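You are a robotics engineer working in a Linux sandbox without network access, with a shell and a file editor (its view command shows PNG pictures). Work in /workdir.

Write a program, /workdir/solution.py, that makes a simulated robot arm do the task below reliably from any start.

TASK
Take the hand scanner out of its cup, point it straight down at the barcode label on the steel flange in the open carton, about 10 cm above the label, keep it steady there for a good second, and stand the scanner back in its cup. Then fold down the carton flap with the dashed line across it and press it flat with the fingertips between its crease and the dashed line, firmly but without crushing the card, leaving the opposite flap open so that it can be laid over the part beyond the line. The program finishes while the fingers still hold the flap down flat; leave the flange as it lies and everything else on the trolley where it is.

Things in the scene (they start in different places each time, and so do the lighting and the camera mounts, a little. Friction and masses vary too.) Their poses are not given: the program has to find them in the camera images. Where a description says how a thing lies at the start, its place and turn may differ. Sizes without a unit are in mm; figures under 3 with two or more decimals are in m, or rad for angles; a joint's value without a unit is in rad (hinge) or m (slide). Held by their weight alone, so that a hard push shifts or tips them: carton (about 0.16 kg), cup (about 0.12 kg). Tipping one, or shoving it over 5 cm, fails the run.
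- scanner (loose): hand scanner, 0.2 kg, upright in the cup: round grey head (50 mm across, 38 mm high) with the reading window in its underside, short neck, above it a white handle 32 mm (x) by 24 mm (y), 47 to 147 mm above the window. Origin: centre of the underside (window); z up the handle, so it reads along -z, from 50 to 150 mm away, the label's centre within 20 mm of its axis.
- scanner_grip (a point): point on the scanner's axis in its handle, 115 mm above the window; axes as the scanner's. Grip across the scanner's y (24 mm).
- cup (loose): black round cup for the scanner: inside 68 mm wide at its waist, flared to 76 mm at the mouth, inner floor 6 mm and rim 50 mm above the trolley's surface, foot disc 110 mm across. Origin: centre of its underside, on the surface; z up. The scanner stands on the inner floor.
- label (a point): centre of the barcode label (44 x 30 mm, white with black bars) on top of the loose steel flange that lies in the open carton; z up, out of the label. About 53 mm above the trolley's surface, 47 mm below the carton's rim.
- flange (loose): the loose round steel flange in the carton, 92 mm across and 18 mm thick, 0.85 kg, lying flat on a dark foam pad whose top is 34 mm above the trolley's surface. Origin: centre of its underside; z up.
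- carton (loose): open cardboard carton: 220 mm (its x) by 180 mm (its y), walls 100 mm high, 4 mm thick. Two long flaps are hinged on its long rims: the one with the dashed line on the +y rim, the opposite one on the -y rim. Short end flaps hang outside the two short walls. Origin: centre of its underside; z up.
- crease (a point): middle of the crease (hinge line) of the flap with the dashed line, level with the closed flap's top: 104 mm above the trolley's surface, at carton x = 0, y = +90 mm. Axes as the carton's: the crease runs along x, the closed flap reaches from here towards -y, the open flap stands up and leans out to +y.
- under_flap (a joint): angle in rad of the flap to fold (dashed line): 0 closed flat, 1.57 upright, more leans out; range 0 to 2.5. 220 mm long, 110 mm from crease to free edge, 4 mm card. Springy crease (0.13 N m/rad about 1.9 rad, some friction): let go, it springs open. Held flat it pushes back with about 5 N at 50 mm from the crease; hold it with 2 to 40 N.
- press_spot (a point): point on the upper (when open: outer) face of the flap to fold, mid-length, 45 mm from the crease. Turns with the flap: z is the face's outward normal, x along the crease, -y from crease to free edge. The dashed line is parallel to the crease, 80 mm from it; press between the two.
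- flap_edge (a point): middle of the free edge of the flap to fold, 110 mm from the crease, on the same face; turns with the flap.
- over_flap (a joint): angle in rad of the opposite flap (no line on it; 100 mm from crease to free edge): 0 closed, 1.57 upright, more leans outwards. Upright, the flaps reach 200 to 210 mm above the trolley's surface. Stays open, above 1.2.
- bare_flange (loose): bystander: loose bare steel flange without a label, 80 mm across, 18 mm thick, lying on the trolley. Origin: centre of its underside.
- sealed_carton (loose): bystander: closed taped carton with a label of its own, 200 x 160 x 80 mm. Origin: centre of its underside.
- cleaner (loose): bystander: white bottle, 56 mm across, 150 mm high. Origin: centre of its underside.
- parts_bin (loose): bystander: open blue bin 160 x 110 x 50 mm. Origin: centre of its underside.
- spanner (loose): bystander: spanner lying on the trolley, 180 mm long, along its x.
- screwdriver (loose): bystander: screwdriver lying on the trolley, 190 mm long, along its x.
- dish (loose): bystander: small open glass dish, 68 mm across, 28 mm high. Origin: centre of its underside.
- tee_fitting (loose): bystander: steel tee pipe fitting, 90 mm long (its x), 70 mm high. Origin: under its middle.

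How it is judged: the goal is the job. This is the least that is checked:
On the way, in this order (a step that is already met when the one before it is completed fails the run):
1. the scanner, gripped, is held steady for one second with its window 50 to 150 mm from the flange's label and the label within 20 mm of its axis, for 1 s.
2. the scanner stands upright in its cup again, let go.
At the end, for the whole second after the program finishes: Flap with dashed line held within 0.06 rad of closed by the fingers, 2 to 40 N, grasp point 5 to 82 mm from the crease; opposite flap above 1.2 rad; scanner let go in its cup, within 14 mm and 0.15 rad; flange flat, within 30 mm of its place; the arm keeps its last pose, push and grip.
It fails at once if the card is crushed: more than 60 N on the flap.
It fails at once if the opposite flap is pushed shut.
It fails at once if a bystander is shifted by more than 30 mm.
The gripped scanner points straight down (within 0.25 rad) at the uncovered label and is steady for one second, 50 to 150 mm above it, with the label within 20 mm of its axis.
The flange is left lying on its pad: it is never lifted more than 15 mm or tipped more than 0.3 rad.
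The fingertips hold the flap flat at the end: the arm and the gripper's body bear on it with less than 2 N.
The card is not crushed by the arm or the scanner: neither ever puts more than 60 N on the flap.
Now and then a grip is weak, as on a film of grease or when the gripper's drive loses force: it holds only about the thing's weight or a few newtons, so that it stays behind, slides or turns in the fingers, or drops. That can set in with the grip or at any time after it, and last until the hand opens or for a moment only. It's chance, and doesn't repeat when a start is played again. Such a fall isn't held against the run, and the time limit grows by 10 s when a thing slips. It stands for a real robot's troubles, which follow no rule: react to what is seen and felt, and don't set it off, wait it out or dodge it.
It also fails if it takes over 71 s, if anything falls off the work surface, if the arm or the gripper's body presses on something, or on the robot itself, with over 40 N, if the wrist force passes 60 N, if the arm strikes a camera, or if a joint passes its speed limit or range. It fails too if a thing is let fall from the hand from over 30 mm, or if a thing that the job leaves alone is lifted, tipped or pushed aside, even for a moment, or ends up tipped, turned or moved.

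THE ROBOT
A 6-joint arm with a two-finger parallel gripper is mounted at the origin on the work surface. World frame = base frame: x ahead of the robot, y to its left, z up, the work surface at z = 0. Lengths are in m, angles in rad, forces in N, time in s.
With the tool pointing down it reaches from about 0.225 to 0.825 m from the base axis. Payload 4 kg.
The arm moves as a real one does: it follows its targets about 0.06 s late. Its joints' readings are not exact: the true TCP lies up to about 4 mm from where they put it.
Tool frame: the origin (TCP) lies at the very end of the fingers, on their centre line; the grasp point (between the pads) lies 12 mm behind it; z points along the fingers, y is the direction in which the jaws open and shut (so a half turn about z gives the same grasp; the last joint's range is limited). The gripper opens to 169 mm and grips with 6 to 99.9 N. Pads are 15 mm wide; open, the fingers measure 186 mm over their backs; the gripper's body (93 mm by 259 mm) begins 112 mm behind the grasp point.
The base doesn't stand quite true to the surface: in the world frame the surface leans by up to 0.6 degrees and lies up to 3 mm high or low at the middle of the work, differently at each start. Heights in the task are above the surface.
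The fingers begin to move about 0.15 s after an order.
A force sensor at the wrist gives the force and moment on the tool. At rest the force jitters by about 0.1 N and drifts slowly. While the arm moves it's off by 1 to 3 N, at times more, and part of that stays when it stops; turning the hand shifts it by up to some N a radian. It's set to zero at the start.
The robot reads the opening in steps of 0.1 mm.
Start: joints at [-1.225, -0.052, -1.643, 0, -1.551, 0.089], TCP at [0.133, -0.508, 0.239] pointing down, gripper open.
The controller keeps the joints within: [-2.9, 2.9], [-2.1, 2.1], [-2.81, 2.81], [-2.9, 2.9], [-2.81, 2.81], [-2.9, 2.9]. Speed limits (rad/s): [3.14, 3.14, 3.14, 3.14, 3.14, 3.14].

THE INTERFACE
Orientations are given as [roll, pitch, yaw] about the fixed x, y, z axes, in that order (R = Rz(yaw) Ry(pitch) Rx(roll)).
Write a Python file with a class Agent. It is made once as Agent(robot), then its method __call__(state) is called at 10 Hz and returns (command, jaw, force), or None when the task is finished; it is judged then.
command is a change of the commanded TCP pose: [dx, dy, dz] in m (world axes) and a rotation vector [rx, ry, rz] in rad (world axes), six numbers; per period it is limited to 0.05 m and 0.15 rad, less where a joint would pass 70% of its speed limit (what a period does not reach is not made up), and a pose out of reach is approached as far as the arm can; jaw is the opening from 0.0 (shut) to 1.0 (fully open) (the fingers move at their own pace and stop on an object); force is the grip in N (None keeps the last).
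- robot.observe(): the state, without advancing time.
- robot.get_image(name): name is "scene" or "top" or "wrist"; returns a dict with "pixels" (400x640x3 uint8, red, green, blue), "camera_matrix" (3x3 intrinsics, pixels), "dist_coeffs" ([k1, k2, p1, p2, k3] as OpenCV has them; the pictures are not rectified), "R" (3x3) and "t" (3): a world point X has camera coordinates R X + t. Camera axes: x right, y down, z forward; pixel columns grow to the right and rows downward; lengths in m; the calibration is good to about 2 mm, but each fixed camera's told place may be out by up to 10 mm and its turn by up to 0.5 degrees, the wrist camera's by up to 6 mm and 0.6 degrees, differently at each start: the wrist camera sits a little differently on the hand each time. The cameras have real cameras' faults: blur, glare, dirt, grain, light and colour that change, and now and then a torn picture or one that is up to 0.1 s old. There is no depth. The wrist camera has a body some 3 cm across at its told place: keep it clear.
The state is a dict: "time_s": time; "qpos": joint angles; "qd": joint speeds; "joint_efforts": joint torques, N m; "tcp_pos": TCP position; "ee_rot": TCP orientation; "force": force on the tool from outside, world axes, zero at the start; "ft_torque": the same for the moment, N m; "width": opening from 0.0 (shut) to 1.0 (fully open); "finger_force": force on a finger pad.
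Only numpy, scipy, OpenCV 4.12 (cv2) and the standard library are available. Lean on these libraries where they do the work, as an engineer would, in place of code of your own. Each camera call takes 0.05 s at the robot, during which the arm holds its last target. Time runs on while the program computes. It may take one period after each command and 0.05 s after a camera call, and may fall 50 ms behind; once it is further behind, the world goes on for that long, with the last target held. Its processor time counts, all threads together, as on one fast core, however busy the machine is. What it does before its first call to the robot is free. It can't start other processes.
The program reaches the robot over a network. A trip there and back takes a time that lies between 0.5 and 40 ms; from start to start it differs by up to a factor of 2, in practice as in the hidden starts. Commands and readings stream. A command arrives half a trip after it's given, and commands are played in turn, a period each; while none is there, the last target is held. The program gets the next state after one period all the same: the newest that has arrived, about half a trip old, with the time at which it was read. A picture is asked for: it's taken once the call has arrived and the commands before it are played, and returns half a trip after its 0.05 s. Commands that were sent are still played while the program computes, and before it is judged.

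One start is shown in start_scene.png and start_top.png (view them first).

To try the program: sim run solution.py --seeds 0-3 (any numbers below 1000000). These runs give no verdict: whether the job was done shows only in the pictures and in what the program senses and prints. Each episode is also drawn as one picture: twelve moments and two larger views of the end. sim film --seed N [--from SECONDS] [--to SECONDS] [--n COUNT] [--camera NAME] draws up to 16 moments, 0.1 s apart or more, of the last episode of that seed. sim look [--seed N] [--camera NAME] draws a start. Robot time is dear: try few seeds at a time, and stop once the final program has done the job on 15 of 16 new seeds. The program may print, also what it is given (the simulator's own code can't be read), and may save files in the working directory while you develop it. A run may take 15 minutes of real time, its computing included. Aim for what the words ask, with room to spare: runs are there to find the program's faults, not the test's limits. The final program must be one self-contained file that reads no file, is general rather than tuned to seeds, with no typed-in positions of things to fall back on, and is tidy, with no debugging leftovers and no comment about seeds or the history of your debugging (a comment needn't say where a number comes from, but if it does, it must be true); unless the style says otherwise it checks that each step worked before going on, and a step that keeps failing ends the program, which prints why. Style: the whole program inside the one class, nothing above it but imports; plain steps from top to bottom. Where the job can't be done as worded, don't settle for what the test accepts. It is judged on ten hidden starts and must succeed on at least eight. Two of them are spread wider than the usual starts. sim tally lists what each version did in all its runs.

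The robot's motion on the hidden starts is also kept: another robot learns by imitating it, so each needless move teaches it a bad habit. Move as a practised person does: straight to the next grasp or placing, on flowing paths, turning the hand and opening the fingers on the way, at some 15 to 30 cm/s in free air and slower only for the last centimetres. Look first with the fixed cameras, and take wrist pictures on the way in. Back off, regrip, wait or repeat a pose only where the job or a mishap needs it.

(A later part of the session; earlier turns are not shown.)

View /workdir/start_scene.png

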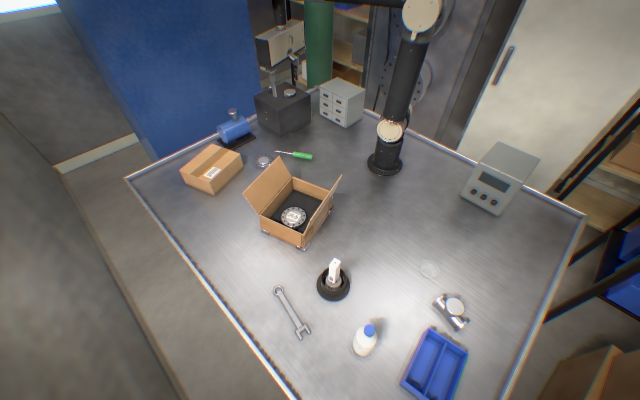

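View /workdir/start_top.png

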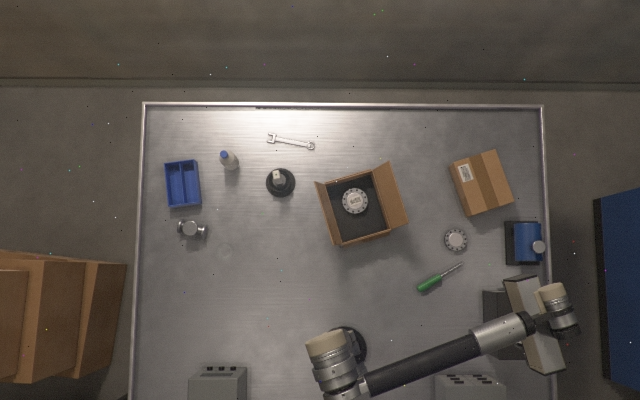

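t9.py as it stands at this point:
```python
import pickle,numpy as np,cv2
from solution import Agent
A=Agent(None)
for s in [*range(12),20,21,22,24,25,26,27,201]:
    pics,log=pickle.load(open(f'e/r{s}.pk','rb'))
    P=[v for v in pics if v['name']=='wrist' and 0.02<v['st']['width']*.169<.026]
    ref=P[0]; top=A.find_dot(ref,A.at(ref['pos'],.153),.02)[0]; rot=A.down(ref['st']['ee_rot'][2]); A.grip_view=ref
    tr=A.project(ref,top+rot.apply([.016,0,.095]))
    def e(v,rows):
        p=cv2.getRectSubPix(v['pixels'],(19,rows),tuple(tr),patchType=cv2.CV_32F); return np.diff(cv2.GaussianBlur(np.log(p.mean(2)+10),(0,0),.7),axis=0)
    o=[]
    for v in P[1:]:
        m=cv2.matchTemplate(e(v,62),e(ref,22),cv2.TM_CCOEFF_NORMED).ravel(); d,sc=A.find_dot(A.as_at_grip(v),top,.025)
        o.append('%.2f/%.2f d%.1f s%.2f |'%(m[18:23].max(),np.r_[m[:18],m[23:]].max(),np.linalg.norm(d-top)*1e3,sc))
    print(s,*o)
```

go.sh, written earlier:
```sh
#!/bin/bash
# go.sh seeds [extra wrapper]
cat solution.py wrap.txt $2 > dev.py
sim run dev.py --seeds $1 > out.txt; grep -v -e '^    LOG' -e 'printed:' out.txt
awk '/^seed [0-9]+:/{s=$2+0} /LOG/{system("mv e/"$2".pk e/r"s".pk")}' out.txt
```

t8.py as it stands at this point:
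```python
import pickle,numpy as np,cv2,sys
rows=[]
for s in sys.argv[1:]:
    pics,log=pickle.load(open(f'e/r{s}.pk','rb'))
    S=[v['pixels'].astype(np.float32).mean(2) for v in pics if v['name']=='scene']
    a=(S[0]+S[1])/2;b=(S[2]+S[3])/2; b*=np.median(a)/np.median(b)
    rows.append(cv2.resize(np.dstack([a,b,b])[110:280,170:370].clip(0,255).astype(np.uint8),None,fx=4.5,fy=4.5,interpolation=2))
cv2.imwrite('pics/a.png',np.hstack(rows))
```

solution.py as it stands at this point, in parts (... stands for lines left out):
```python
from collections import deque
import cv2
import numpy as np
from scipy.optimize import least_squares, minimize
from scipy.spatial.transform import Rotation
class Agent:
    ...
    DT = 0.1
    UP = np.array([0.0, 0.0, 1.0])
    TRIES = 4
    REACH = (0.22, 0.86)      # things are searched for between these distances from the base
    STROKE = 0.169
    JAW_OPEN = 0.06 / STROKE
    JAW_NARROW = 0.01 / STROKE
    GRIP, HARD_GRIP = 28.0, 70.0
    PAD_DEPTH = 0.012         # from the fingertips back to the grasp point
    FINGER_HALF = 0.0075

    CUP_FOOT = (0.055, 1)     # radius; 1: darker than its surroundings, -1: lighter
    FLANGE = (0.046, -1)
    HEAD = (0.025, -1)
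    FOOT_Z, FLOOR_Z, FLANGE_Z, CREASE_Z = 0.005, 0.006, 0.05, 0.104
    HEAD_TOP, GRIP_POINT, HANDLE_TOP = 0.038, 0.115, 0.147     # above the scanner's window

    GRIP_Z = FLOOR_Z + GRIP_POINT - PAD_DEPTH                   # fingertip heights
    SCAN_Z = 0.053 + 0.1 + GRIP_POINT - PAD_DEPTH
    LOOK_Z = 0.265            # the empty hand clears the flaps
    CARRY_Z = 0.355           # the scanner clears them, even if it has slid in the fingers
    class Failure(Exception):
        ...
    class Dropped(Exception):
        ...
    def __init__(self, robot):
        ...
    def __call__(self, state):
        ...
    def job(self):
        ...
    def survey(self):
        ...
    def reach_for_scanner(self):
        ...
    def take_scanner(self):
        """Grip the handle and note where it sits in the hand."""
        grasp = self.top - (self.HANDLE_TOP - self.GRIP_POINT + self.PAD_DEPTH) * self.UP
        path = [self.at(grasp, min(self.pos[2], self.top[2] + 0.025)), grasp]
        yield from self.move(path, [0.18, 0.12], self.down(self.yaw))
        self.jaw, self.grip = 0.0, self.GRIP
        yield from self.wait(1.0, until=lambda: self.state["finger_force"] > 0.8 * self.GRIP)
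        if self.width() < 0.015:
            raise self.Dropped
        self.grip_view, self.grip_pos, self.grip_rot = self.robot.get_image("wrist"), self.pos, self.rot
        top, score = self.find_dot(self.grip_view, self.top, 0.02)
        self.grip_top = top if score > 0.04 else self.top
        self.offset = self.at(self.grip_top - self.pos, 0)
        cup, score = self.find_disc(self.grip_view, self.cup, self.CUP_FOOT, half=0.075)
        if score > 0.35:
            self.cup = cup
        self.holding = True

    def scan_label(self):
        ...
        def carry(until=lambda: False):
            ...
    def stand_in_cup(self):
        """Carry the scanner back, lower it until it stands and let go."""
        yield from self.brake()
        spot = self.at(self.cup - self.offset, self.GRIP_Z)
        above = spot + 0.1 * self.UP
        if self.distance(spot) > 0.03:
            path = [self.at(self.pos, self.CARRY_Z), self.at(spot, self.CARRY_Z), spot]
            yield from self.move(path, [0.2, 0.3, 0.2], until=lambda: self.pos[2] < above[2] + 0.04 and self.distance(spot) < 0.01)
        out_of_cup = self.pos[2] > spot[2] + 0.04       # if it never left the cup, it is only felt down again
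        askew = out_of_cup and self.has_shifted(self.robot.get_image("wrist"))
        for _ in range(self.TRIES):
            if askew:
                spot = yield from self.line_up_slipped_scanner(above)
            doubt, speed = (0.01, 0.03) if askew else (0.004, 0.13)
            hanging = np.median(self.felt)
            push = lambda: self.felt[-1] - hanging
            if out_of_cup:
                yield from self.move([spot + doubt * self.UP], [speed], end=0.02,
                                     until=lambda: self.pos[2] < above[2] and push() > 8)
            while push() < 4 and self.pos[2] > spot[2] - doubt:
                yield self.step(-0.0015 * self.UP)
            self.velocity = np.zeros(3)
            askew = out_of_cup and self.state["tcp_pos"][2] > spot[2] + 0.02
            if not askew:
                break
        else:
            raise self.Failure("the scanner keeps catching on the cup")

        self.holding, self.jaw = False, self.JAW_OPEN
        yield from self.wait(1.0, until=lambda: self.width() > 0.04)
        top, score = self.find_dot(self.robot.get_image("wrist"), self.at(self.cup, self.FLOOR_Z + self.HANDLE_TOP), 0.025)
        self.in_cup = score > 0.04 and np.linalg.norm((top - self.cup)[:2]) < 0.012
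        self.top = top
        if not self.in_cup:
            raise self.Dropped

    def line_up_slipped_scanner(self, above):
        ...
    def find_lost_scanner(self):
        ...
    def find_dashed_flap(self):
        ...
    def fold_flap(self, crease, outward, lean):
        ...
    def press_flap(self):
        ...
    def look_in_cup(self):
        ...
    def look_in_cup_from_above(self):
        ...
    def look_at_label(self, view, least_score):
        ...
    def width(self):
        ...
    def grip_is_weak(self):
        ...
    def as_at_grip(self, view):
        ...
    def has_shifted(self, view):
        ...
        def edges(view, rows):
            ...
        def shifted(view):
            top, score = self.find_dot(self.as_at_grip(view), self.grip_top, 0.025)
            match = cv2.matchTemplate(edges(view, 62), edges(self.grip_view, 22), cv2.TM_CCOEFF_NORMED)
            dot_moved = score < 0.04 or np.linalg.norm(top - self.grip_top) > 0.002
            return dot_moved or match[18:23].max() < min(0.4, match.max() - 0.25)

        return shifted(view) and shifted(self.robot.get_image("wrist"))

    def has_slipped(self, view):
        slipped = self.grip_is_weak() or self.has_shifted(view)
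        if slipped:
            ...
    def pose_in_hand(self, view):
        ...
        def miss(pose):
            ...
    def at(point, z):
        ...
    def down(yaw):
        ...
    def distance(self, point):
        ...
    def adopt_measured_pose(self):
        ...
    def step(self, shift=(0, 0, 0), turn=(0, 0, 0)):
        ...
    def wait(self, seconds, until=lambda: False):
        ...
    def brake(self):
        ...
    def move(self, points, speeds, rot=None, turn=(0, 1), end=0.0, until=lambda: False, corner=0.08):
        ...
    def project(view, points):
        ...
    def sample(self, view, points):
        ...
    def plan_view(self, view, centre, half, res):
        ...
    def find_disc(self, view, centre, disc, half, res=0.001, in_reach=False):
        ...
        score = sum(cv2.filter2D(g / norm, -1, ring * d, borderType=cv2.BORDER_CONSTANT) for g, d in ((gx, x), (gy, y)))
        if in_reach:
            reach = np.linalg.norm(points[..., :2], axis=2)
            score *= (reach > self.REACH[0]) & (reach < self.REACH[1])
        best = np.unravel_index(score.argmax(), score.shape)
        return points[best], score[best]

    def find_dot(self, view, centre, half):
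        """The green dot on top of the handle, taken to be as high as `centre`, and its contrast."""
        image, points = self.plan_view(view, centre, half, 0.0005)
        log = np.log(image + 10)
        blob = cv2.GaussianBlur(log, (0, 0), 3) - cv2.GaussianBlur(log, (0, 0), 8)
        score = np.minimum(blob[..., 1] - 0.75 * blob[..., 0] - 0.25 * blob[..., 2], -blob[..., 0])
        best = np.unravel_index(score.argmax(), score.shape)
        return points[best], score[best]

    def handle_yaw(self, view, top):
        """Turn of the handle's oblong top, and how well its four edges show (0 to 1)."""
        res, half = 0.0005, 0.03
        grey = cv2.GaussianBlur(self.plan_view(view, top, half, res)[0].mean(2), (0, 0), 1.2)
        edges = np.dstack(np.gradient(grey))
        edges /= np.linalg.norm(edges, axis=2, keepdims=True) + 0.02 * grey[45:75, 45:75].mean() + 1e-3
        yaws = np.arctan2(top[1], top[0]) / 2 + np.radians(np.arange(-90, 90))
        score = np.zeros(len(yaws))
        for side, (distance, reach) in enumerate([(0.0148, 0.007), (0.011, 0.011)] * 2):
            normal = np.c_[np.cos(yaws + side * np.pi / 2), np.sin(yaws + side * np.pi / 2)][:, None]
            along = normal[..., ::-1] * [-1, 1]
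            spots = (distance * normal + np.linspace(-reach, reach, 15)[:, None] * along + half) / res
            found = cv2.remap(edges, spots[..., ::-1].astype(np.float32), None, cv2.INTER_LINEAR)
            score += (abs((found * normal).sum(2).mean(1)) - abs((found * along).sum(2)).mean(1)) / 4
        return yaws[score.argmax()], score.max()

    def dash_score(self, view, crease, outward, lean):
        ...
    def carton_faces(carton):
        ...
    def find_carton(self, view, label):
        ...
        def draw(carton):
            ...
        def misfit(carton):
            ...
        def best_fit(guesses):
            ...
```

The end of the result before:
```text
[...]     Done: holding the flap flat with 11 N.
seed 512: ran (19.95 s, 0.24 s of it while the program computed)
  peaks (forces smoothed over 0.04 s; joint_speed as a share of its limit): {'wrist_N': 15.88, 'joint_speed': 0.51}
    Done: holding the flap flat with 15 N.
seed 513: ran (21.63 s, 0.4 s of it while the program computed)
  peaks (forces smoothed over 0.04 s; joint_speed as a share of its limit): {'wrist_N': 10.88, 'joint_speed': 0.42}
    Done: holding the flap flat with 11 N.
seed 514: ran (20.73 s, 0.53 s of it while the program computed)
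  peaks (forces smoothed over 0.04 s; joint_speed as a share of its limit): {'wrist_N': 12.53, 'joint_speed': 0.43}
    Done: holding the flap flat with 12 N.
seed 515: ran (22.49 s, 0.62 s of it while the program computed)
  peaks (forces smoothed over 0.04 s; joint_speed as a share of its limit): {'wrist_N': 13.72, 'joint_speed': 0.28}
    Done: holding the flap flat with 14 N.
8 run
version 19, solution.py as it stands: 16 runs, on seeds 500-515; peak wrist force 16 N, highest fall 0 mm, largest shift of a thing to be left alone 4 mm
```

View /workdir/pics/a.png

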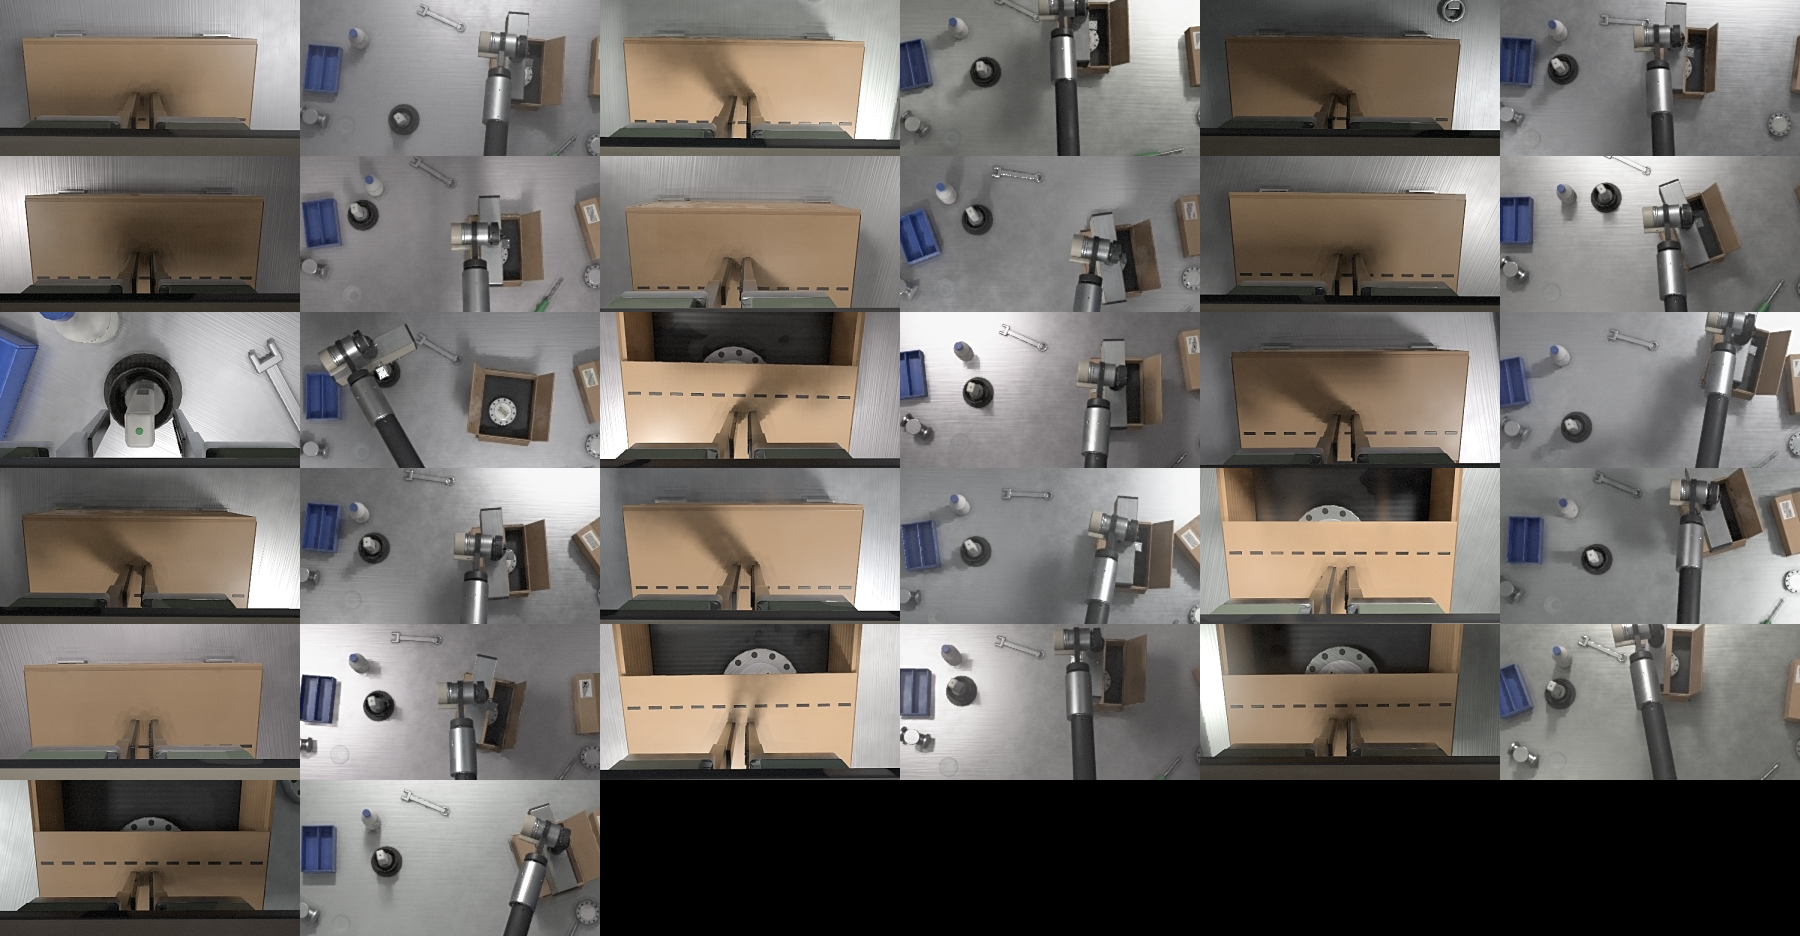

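```bash
cd /workdir; cat > i6.txt <<'E'

_B2 = Agent
class Agent(_B2):
    def has_slipped(s, v):
        if super().has_slipped(v): raise s.Failure('alarm ff %.1f' % s.state['finger_force'])
        return False
E
./go.sh 506 i6.txt; sed -i 's/for s in .*201\]:/for s in [506]:/' t9.py; python3 t9.py; python3 -c "
import pickle,cv2,numpy as np
P=[v for v in pickle.load(open('e/r506.pk','rb'))[0] if v['name']=='wrist'][2:]
cv2.imwrite('pics/a.png',np.hstack([cv2.resize(v['pixels'][150:290,270:350,::-1],None,fx=4,fy=4,interpolation=2) for v in P]))"
```

View /workdir/pics/a.png

```text
seed 506: ran (10.6 s, 0.27 s of it while the program computed)
  peaks (forces smoothed over 0.04 s; joint_speed as a share of its limit): {'wrist_N': 7.83, 'joint_speed': 0.26}
    The grip is failing at 9.2 s; setting the scanner down to grip it anew.
    Stopped at 9.2 s: alarm ff 27.9.
seed 506 drawn, picture: /workdir/pics/film_115_506.png
1 run
506 0.80/0.52 d0.0 s0.23 | 0.75/0.57 d26.5 s0.29 | 0.74/0.55 d20.2 s0.18 |
```

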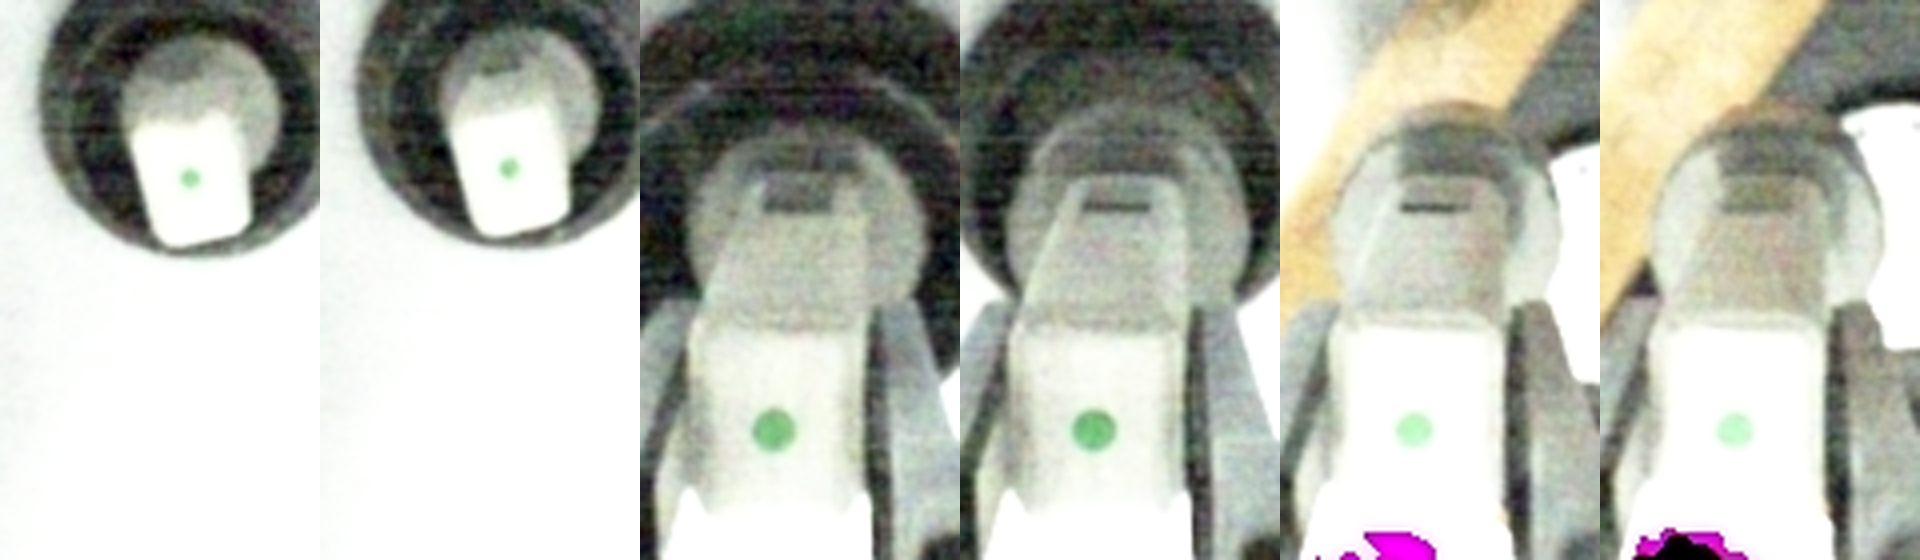

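```bash
cd /workdir; cp solution.py v3.py; python3 - <<'E'
s=open('solution.py').read()
def rep(a,b):
    global s
    assert a in s,a
    s=s.replace(a,b)
a=s.index("    def find_dot("); b=s.index("    def handle_yaw(")
s=s[:a]+'''    def find_dot(self, view, centre, radius):
        """The green dot on top of the handle, taken to be as high as `centre`, and its contrast."""
        image, points = self.plan_view(view, centre, radius + 0.01, 0.0005)
        log = np.log(image + 10)
        colour = cv2.GaussianBlur(log, (0, 0), 3)
        blob = colour - cv2.GaussianBlur(log, (0, 0), 8)
        green = lambda c: c[..., 1] - 0.75 * c[..., 0] - 0.25 * c[..., 2]
        score = np.min([green(colour), green(blob), -blob[..., 0]], axis=0)
        score *= np.linalg.norm(points - centre, axis=2) <= radius
        best = np.unravel_index(score.argmax(), score.shape)
        return points[best], score[best]

'''+s[b:]
rep('''            top, score = self.find_dot(self.as_at_grip(view), self.grip_top, 0.025)
            match = cv2.matchTemplate(edges(view, 62), edges(self.grip_view, 22), cv2.TM_CCOEFF_NORMED)
            dot_moved = score < 0.04 or np.linalg.norm(top - self.grip_top) > 0.002
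            return dot_moved or match[18:23].max() < min(0.4, match.max() - 0.25)
''','''            match = cv2.matchTemplate(edges(view, 62), edges(self.grip_view, 22), cv2.TM_CCOEFF_NORMED)
            if match[18:23].max() < min(0.4, match.max() - 0.25):
                return True
            for radius in 0.007, 0.022:
                top, score = self.find_dot(self.as_at_grip(view), self.grip_top, radius)
                if score > self.DOT_SEEN:
                    return np.linalg.norm(top - self.grip_top) > 0.002
            return False
''')
s=s.replace("score > 0.04","score > self.DOT_SEEN")
rep("    FOOT_Z, FLOOR_Z","    DOT_SEEN = 0.04           # least contrast of the green dot on the handle\n    FOOT_Z, FLOOR_Z")
open('solution.py','w').write(s)
E
cat > t11.py <<'E'
import pickle,numpy as np,cv2,glob
from solution import Agent
np.set_printoptions(precision=2,suppress=True,linewidth=200)
class R:
    def get_image(s,n): return s.v
r=R();A=Agent(r)
for s in sorted(int(f[3:-3]) for f in glob.glob('e/r*.pk')):
    pics,log=pickle.load(open(f'e/r{s}.pk','rb')); r.v=pics[0]; A.survey()
    W=[v for v in pics if v['name']=='wrist']; k=[v['st']['width']*.169<.028 for v in W].index(True); o=[]
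    for v in W[:k]:
        c,a=A.find_disc(v,A.cup,A.CUP_FOOT,.095); t,b=A.find_dot(v,A.at(c,.153),.02); y,d=A.handle_yaw(v,t); o.append(np.array([a,b,d,y]))
    ref=W[k]; A.grip_view=ref; A.grip_top,sc=A.find_dot(ref,t,.02); A.grip_rot=A.down(ref['st']['ee_rot'][2]); h=''
    for v in W[k+1:k+6]:
        if v['st']['width']*.169>.028: break
        r.v=v; h+=' %s%.2f'%('!' if A.has_shifted(v) else '',A.find_dot(A.as_at_grip(v),A.grip_top,.022)[1])
    print(s,*o,'%.2f'%sc,h)
E
python3 t11.py
```

```text
0 [ 0.76  0.08  0.48 -0.53] [ 0.83  0.08  0.65 -0.51] 0.16  0.18 0.19 0.19
1 [ 0.61  0.13  0.61 -0.08] [ 0.78  0.12  0.67 -0.06] 0.16  0.18 0.24 0.24
2 [0.68 0.08 0.27 0.22] [0.77 0.12 0.67 0.22] 0.25  0.25 0.24 0.24 0.24 0.26
3 [0.73 0.11 0.3  0.79] [0.83 0.13 0.66 0.74] 0.27  0.28 0.29 0.29
4 [ 0.69  0.1   0.49 -0.2 ] [ 0.8   0.11  0.65 -0.24] 0.26  0.22 0.22 0.22
5 [0.72 0.1  0.46 0.62] [0.78 0.12 0.73 0.55] 0.40  0.34 0.36 0.36
6 [0.64 0.12 0.56 0.44] [0.77 0.09 0.65 0.47] 0.18  0.22 0.20 0.19
7 [0.62 0.12 0.6  0.08] [0.8  0.13 0.62 0.08] 0.24  0.26 0.28 0.28
8 [ 0.63  0.12  0.33 -0.1 ] [ 0.79  0.13  0.67 -0.15] 0.29  0.28 0.28 0.28
9 [0.72 0.08 0.3  0.59] [0.79 0.13 0.67 0.45] 0.23  0.24 0.24 0.24
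10 [0.66 0.09 0.45 0.62] [0.8  0.12 0.7  0.69] 0.35  0.33 0.35 0.37
11 [0.67 0.12 0.37 0.49] [0.78 0.12 0.68 0.45] 0.22  0.22 0.22 0.22
12 [ 0.68  0.12  0.51 -0.08] [ 0.8   0.14  0.67 -0.05] 0.36  !0.29 !0.31 !0.29 !0.32 !0.31
13 [ 0.71  0.06  0.38 -0.01] [ 0.77  0.1   0.68 -0.15] 0.30 
14 [0.6  0.13 0.45 0.01] [ 0.77  0.14  0.64 -0.  ] 0.29 
15 [0.64 0.11 0.51 0.6 ] [0.83 0.14 0.65 0.62] 0.39  !0.36 !0.37 !0.37 !0.37 !0.36
16 [0.66 0.1  0.42 0.76] [0.81 0.11 0.65 0.76] 0.24  0.24 0.22 0.22 0.21
17 [ 0.74  0.11  0.53 -0.66] [ 0.75  0.13  0.6  -0.77] 0.20  0.20 0.24 0.24 0.25
20 [0.68 0.13 0.36 0.43] [0.83 0.14 0.7  0.46] 0.27  0.28 0.25 0.25 0.24 0.28
21 [0.76 0.11 0.61 0.31] [0.8  0.12 0.67 0.31] 0.26  0.26 0.29 0.29 0.29 0.27
22 [0.62 0.13 0.53 0.45] [0.8  0.14 0.69 0.48] 0.27  0.27 0.31 0.31 0.31 0.28
23 [ 0.67  0.09  0.37 -0.14] [ 0.73  0.11  0.58 -0.19] 0.27  0.28 0.26 0.27
24 [0.78 0.03 0.55 0.14] [0.84 0.11 0.69 0.17] 0.31  0.31 0.38 0.37 0.38 0.30
25 [0.73 0.11 0.35 0.01] [0.82 0.13 0.58 0.06] 0.26  0.27 0.27 0.27 0.27 0.27
26 [ 0.59  0.09  0.48 -0.42] [ 0.71  0.06  0.65 -0.42] 0.13  0.13 0.07 0.12 0.13 0.12
27 [ 0.67  0.04  0.25 -0.73] [ 0.73  0.09  0.49 -0.69] 0.22  0.22 0.24 0.26 0.26 0.22
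201 [ 0.73  0.12  0.57 -0.37] [ 0.79  0.14  0.73 -0.4 ] 0.36  0.35 0.31 0.32 0.32 0.36
300 [ 0.7   0.09  0.32 -0.08] [ 0.8   0.09  0.67 -0.13] 0.16  0.16 0.19 0.21 0.22 !0.17
301 [ 0.65  0.1   0.55 -0.51] [ 0.77  0.1   0.66 -0.51] 0.25  0.25 0.25 0.27 0.27 0.26
302 [ 0.62  0.1   0.49 -0.32] [ 0.65  0.11  0.67 -0.32] 0.33  0.35 0.23 0.22 0.22 0.35
303 [0.65 0.14 0.58 0.06] [0.78 0.14 0.67 0.06] 0.27  0.28 0.32 0.35 0.34 0.28
401 [0.65 0.1  0.56 0.22] [0.83 0.12 0.68 0.24] 0.45  !0.32 !0.34 !0.34 !0.36 !0.33
409 [0.63 0.08 0.43 0.01] [ 0.77  0.08  0.69 -0.04] 0.09  0.09
506 [0.72 0.1  0.1  0.16] [0.85 0.14 0.04 1.71] [0.84 0.11 0.57 0.46] [0.84 0.12 0.57 0.48] 0.20  0.23 0.12 0.11
```

```bash
cd /workdir; sed -i 's/for s in \[506\]:/for s in [300]:/' t9.py; python3 t9.py; python3 -c "
import pickle,cv2,numpy as np
P=[v for v in pickle.load(open('e/r300.pk','rb'))[0] if v['name']=='wrist'][2:9]
cv2.imwrite('pics/a.png',np.hstack([cv2.resize(v['pixels'][150:290,275:345,::-1],None,fx=4,fy=4,interpolation=2) for v in P]))"
```

View /workdir/pics/a.png

```text
300 0.83/0.76 d0.7 s0.16 | 0.93/0.60 d0.5 s0.19 | 0.95/0.47 d0.5 s0.21 | 0.95/0.49 d0.5 s0.22 | 0.81/0.76 d2.1 s0.17 | 0.81/0.78 d2.1 s0.17 | 0.81/0.77 d2.1 s0.17 |
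```

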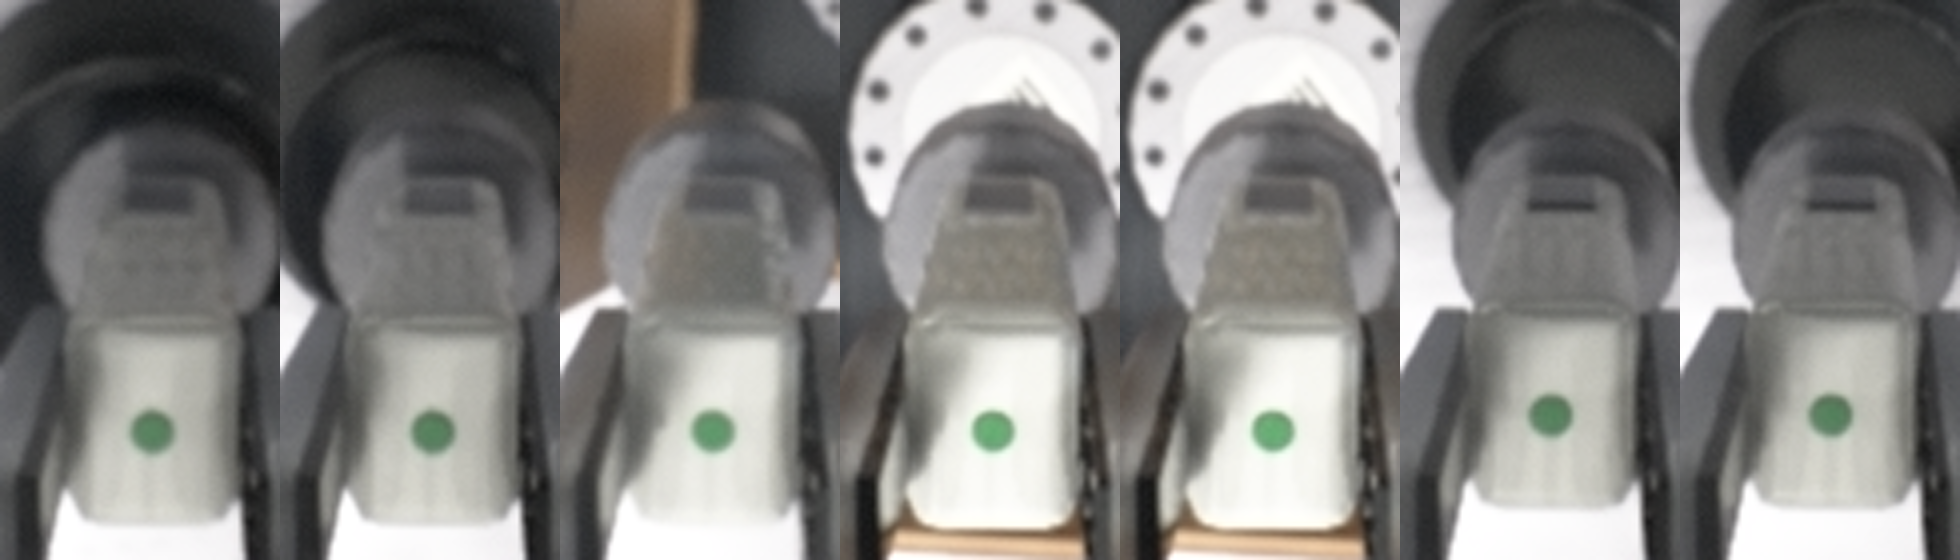

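```bash
cd /workdir; sim run solution.py --seeds 506 | grep -v -e printed -e drawn; sim run solution.py --seeds 600-607 | grep -v -e printed -e drawn; sim run solution.py --seeds 608-615 | grep -v -e printed -e drawn; sim tally | tail -1
python3 -c "
import cv2,numpy as np,glob
im=[cv2.imread(sorted(glob.glob(f'pics/film_*_{s}.png'),key=lambda f:int(f.split('_')[1]))[-1])[675:] for s in [*range(600,616),506]]
im=[np.hstack([cv2.resize(i[90:350,50:550],None,fx=.6,fy=.6,interpolation=3),cv2.resize(i[130:286,740:1040],(300,156))]) for i in im]
im+=[im[0]*0]
cv2.imwrite('pics/a.png',np.vstack([np.hstack(im[k:k+3]) for k in range(0,18,3)]))"
```

View /workdir/pics/a.png

```text
seed 506: ran (21.95 s, 0.24 s of it while the program computed)
  peaks (forces smoothed over 0.04 s; joint_speed as a share of its limit): {'wrist_N': 13.7, 'joint_speed': 0.44}
    Done: holding the flap flat with 13 N.
1 run
seed 600: ran (20.77 s, 0.68 s of it while the program computed)
  peaks (forces smoothed over 0.04 s; joint_speed as a share of its limit): {'wrist_N': 13.74, 'joint_speed': 0.41}
    The grip is failing at 8.5 s; setting the scanner down to grip it anew.
    The scanner has slid 1 mm and turned -0.18 rad in the fingers.
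    The scanner has slid 10 mm and turned 0.02 rad in the fingers.
    Lost the scanner at 17.7 s; looking for it.
    Stopped at 19.4 s: the scanner has fallen outside its cup, where it cannot be taken again.
seed 601: ran (24.82 s, 0.57 s of it while the program computed)
  peaks (forces smoothed over 0.04 s; joint_speed as a share of its limit): {'wrist_N': 12.04, 'joint_speed': 0.36}
    The grip is failing at 5.7 s; setting the scanner down to grip it anew.
    Done: holding the flap flat with 12 N.
seed 602: ran (20.44 s, 0.64 s of it while the program computed)
  peaks (forces smoothed over 0.04 s; joint_speed as a share of its limit): {'wrist_N': 13.26, 'joint_speed': 0.47}
    Done: holding the flap flat with 13 N.
seed 603: ran (22.73 s, 0.71 s of it while the program computed)
  peaks (forces smoothed over 0.04 s; joint_speed as a share of its limit): {'wrist_N': 12.44, 'joint_speed': 0.41}
    Done: holding the flap flat with 12 N.
seed 604: ran (19.77 s, 0.31 s of it while the program computed)
  peaks (forces smoothed over 0.04 s; joint_speed as a share of its limit): {'wrist_N': 13.93, 'joint_speed': 0.52}
    Done: holding the flap flat with 13 N.
seed 605: ran (21.7 s, 0.64 s of it while the program computed)
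  peaks (forces smoothed over 0.04 s; joint_speed as a share of its limit): {'wrist_N': 12.21, 'joint_speed': 0.54}
    Done: holding the flap flat with 12 N.
seed 606: ran (29.2 s, 0.7 s of it while the program computed)
  peaks (forces smoothed over 0.04 s; joint_speed as a share of its limit): {'wrist_N': 13.81, 'joint_speed': 0.48}
    The grip is failing at 6.5 s; setting the scanner down to grip it anew.
    The scanner has slid 13 mm and turned 0.14 rad in the fingers.
    The scanner has slid 1 mm and turned -0.09 rad in the fingers.
    Done: holding the flap flat with 13 N.
seed 607: ran (21.35 s, 0.62 s of it while the program computed)
  peaks (forces smoothed over 0.04 s; joint_speed as a share of its limit): {'wrist_N': 16.87, 'joint_speed': 0.52}
    Done: holding the flap flat with 17 N.
8 run
seed 608: ran (20.86 s, 0.78 s of it while the program computed)
  peaks (forces smoothed over 0.04 s; joint_speed as a share of its limit): {'wrist_N': 13.11, 'joint_speed': 0.36}
    Done: holding the flap flat with 12 N.
seed 609: ran (22.35 s, 0.66 s of it while the program computed)
  peaks (forces smoothed over 0.04 s; joint_speed as a share of its limit): {'wrist_N': 10.87, 'joint_speed': 0.44}
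    Done: holding the flap flat with 12 N.
seed 610: ran (20.18 s, 0.74 s of it while the program computed)
  peaks (forces smoothed over 0.04 s; joint_speed as a share of its limit): {'wrist_N': 15.6, 'joint_speed': 0.37}
    Done: holding the flap flat with 15 N.
seed 611: ran (21.07 s, 0.78 s of it while the program computed)
  peaks (forces smoothed over 0.04 s; joint_speed as a share of its limit): {'wrist_N': 13.07, 'joint_speed': 0.5}
    Done: holding the flap flat with 13 N.
seed 612: ran (19.65 s, 0.48 s of it while the program computed)
  peaks (forces smoothed over 0.04 s; joint_speed as a share of its limit): {'wrist_N': 13.4, 'joint_speed': 0.49}
    Done: holding the flap flat with 13 N.
seed 613: ran (19.1 s, 0.42 s of it while the program computed)
  peaks (forces smoothed over 0.04 s; joint_speed as a share of its limit): {'wrist_N': 12.36, 'joint_speed': 0.47}
    Done: holding the flap flat with 12 N.
seed 614: ran (22.76 s, 0.3 s of it while the program computed)
  peaks (forces smoothed over 0.04 s; joint_speed as a share of its limit): {'wrist_N': 14.48, 'joint_speed': 0.43}
    Done: holding the flap flat with 14 N.
seed 615: ran (20.37 s, 0.57 s of it while the program computed)
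  peaks (forces smoothed over 0.04 s; joint_speed as a share of its limit): {'wrist_N': 13.45, 'joint_speed': 0.45}
    Done: holding the flap flat with 13 N.
8 run
version 21, solution.py as it stands: 17 runs, on seeds 506,600-615; peak wrist force 17 N, highest fall 0 mm, largest shift of a thing to be left alone 4 mm
```

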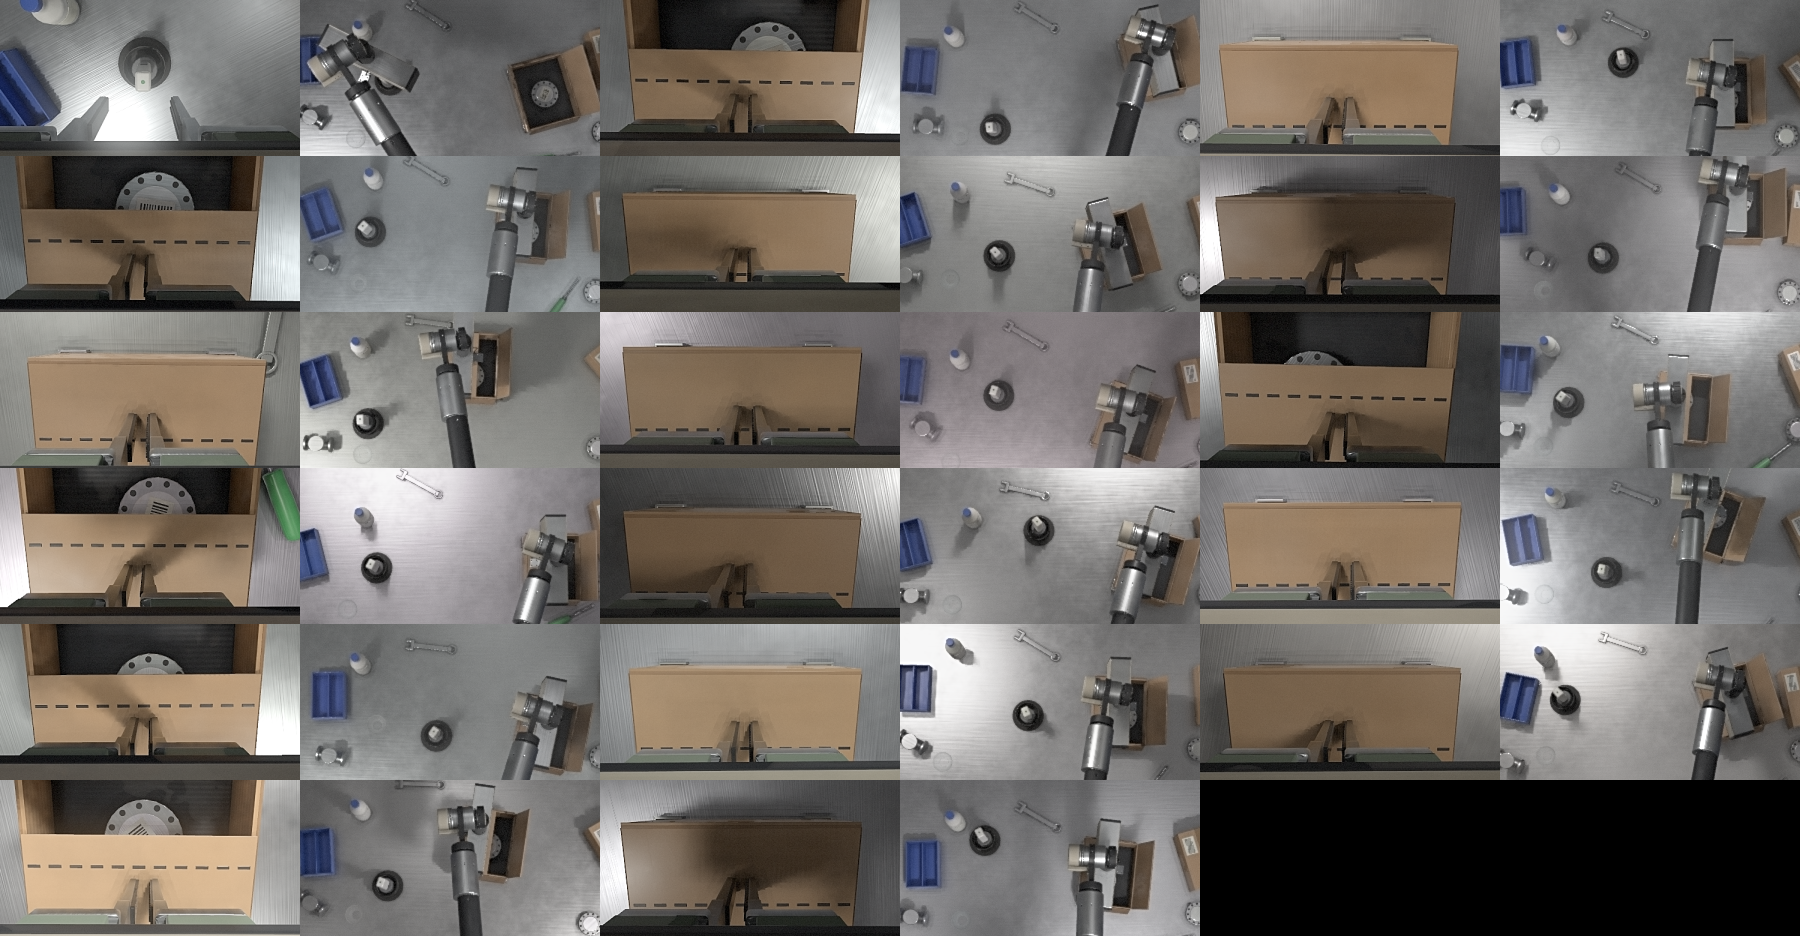

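```bash
cd /workdir; sim film --seed 614 --from 14 --to 18.5 --n 16 --camera wrist; sim film --seed 600 --from 8 --to 19.3 --n 16 --camera wrist; cp pics/film_*_614.png pics/f614.png; cp $(ls -t pics/part_*_614.png|head -1) pics/p614.png; cp $(ls -t pics/part_*_600.png|head -1) pics/p600.png
```

View /workdir/pics/f614.png

View /workdir/pics/p614.png

View /workdir/pics/p600.png

```text
picture: /workdir/pics/part_5_614.png
picture: /workdir/pics/part_6_600.png
```

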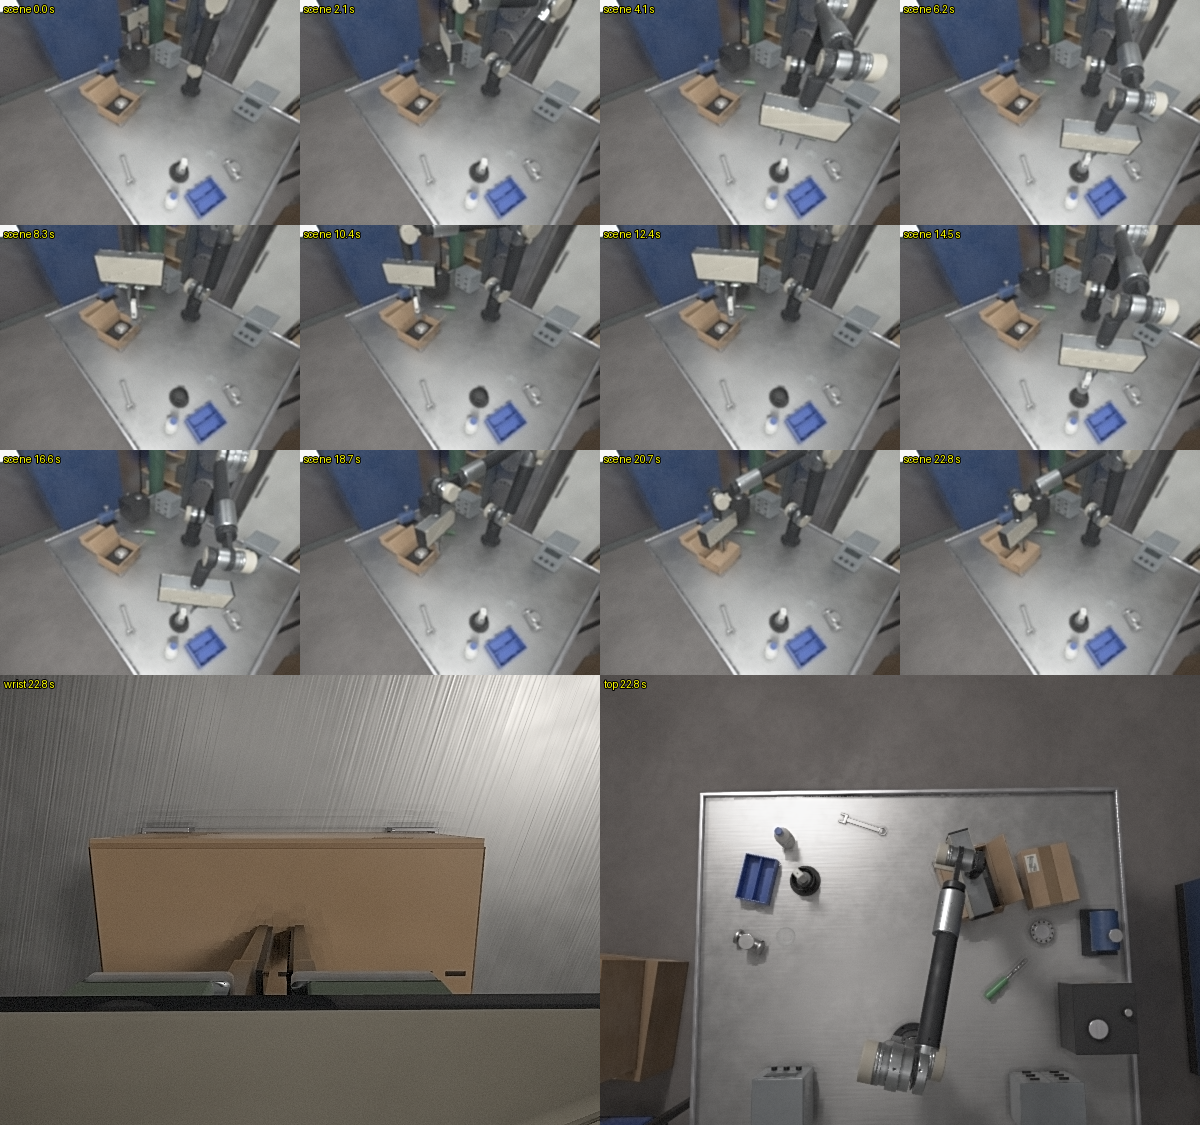

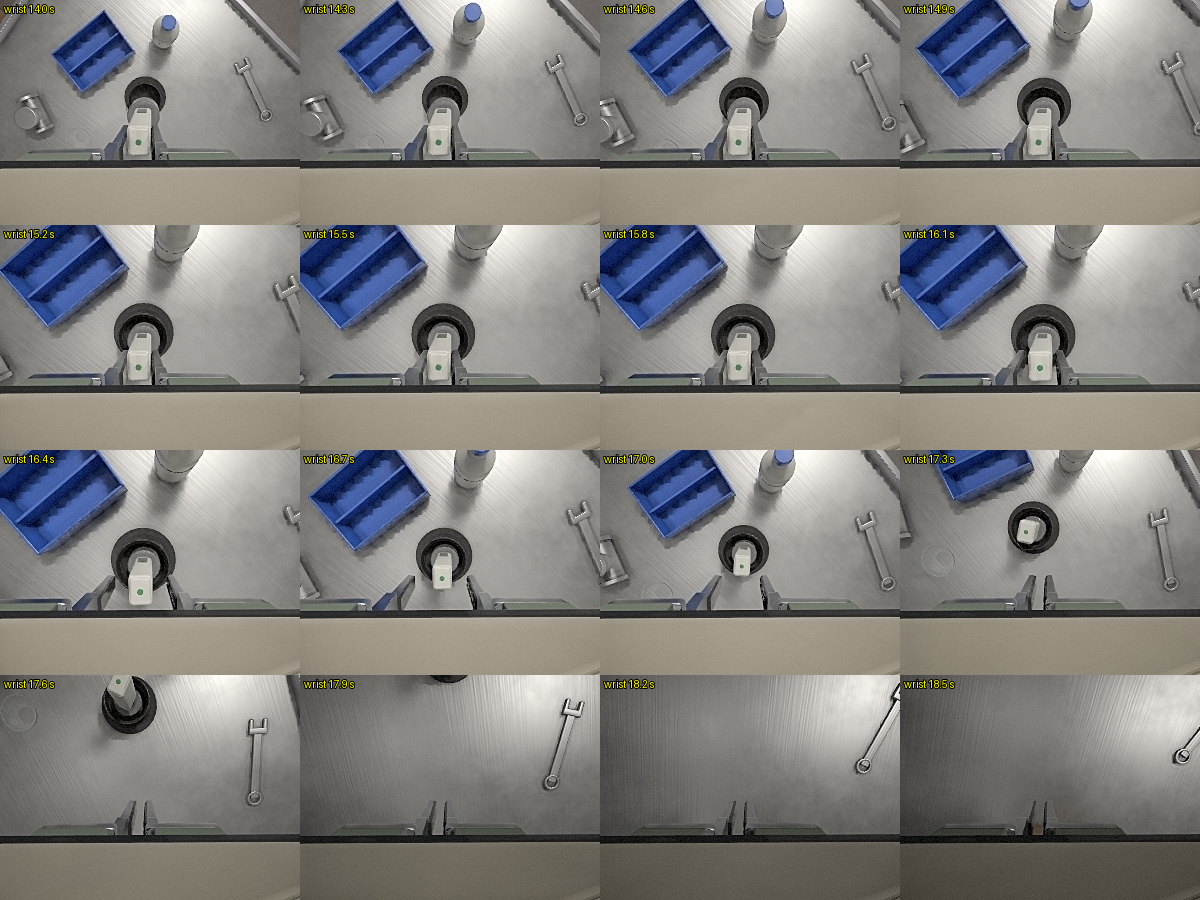

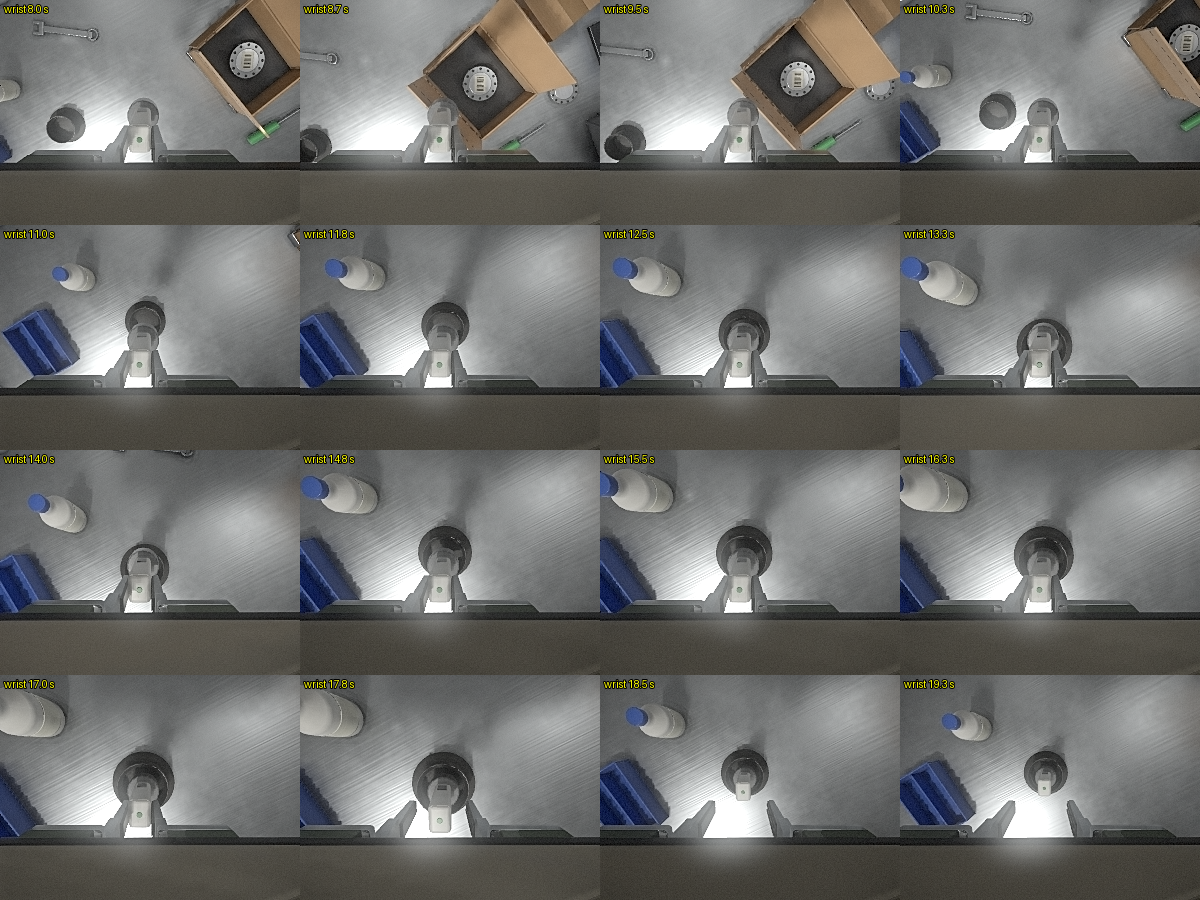

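```bash
cd /workdir; grep -n -i -E 'seed|debug|pickle|open\(|todo' solution.py; grep -n -E '^[^ ]' solution.py; wc -l solution.py; sim tally | tail -1
```

```text
1:from collections import deque
3:import cv2
4:import numpy as np
5:from scipy.optimize import least_squares, minimize
6:from scipy.spatial.transform import Rotation
9:class Agent:
594 solution.py
version 21, solution.py as it stands: 17 runs, on seeds 506,600-615; peak wrist force 17 N, highest fall 0 mm, largest shift of a thing to be left alone 4 mm
```

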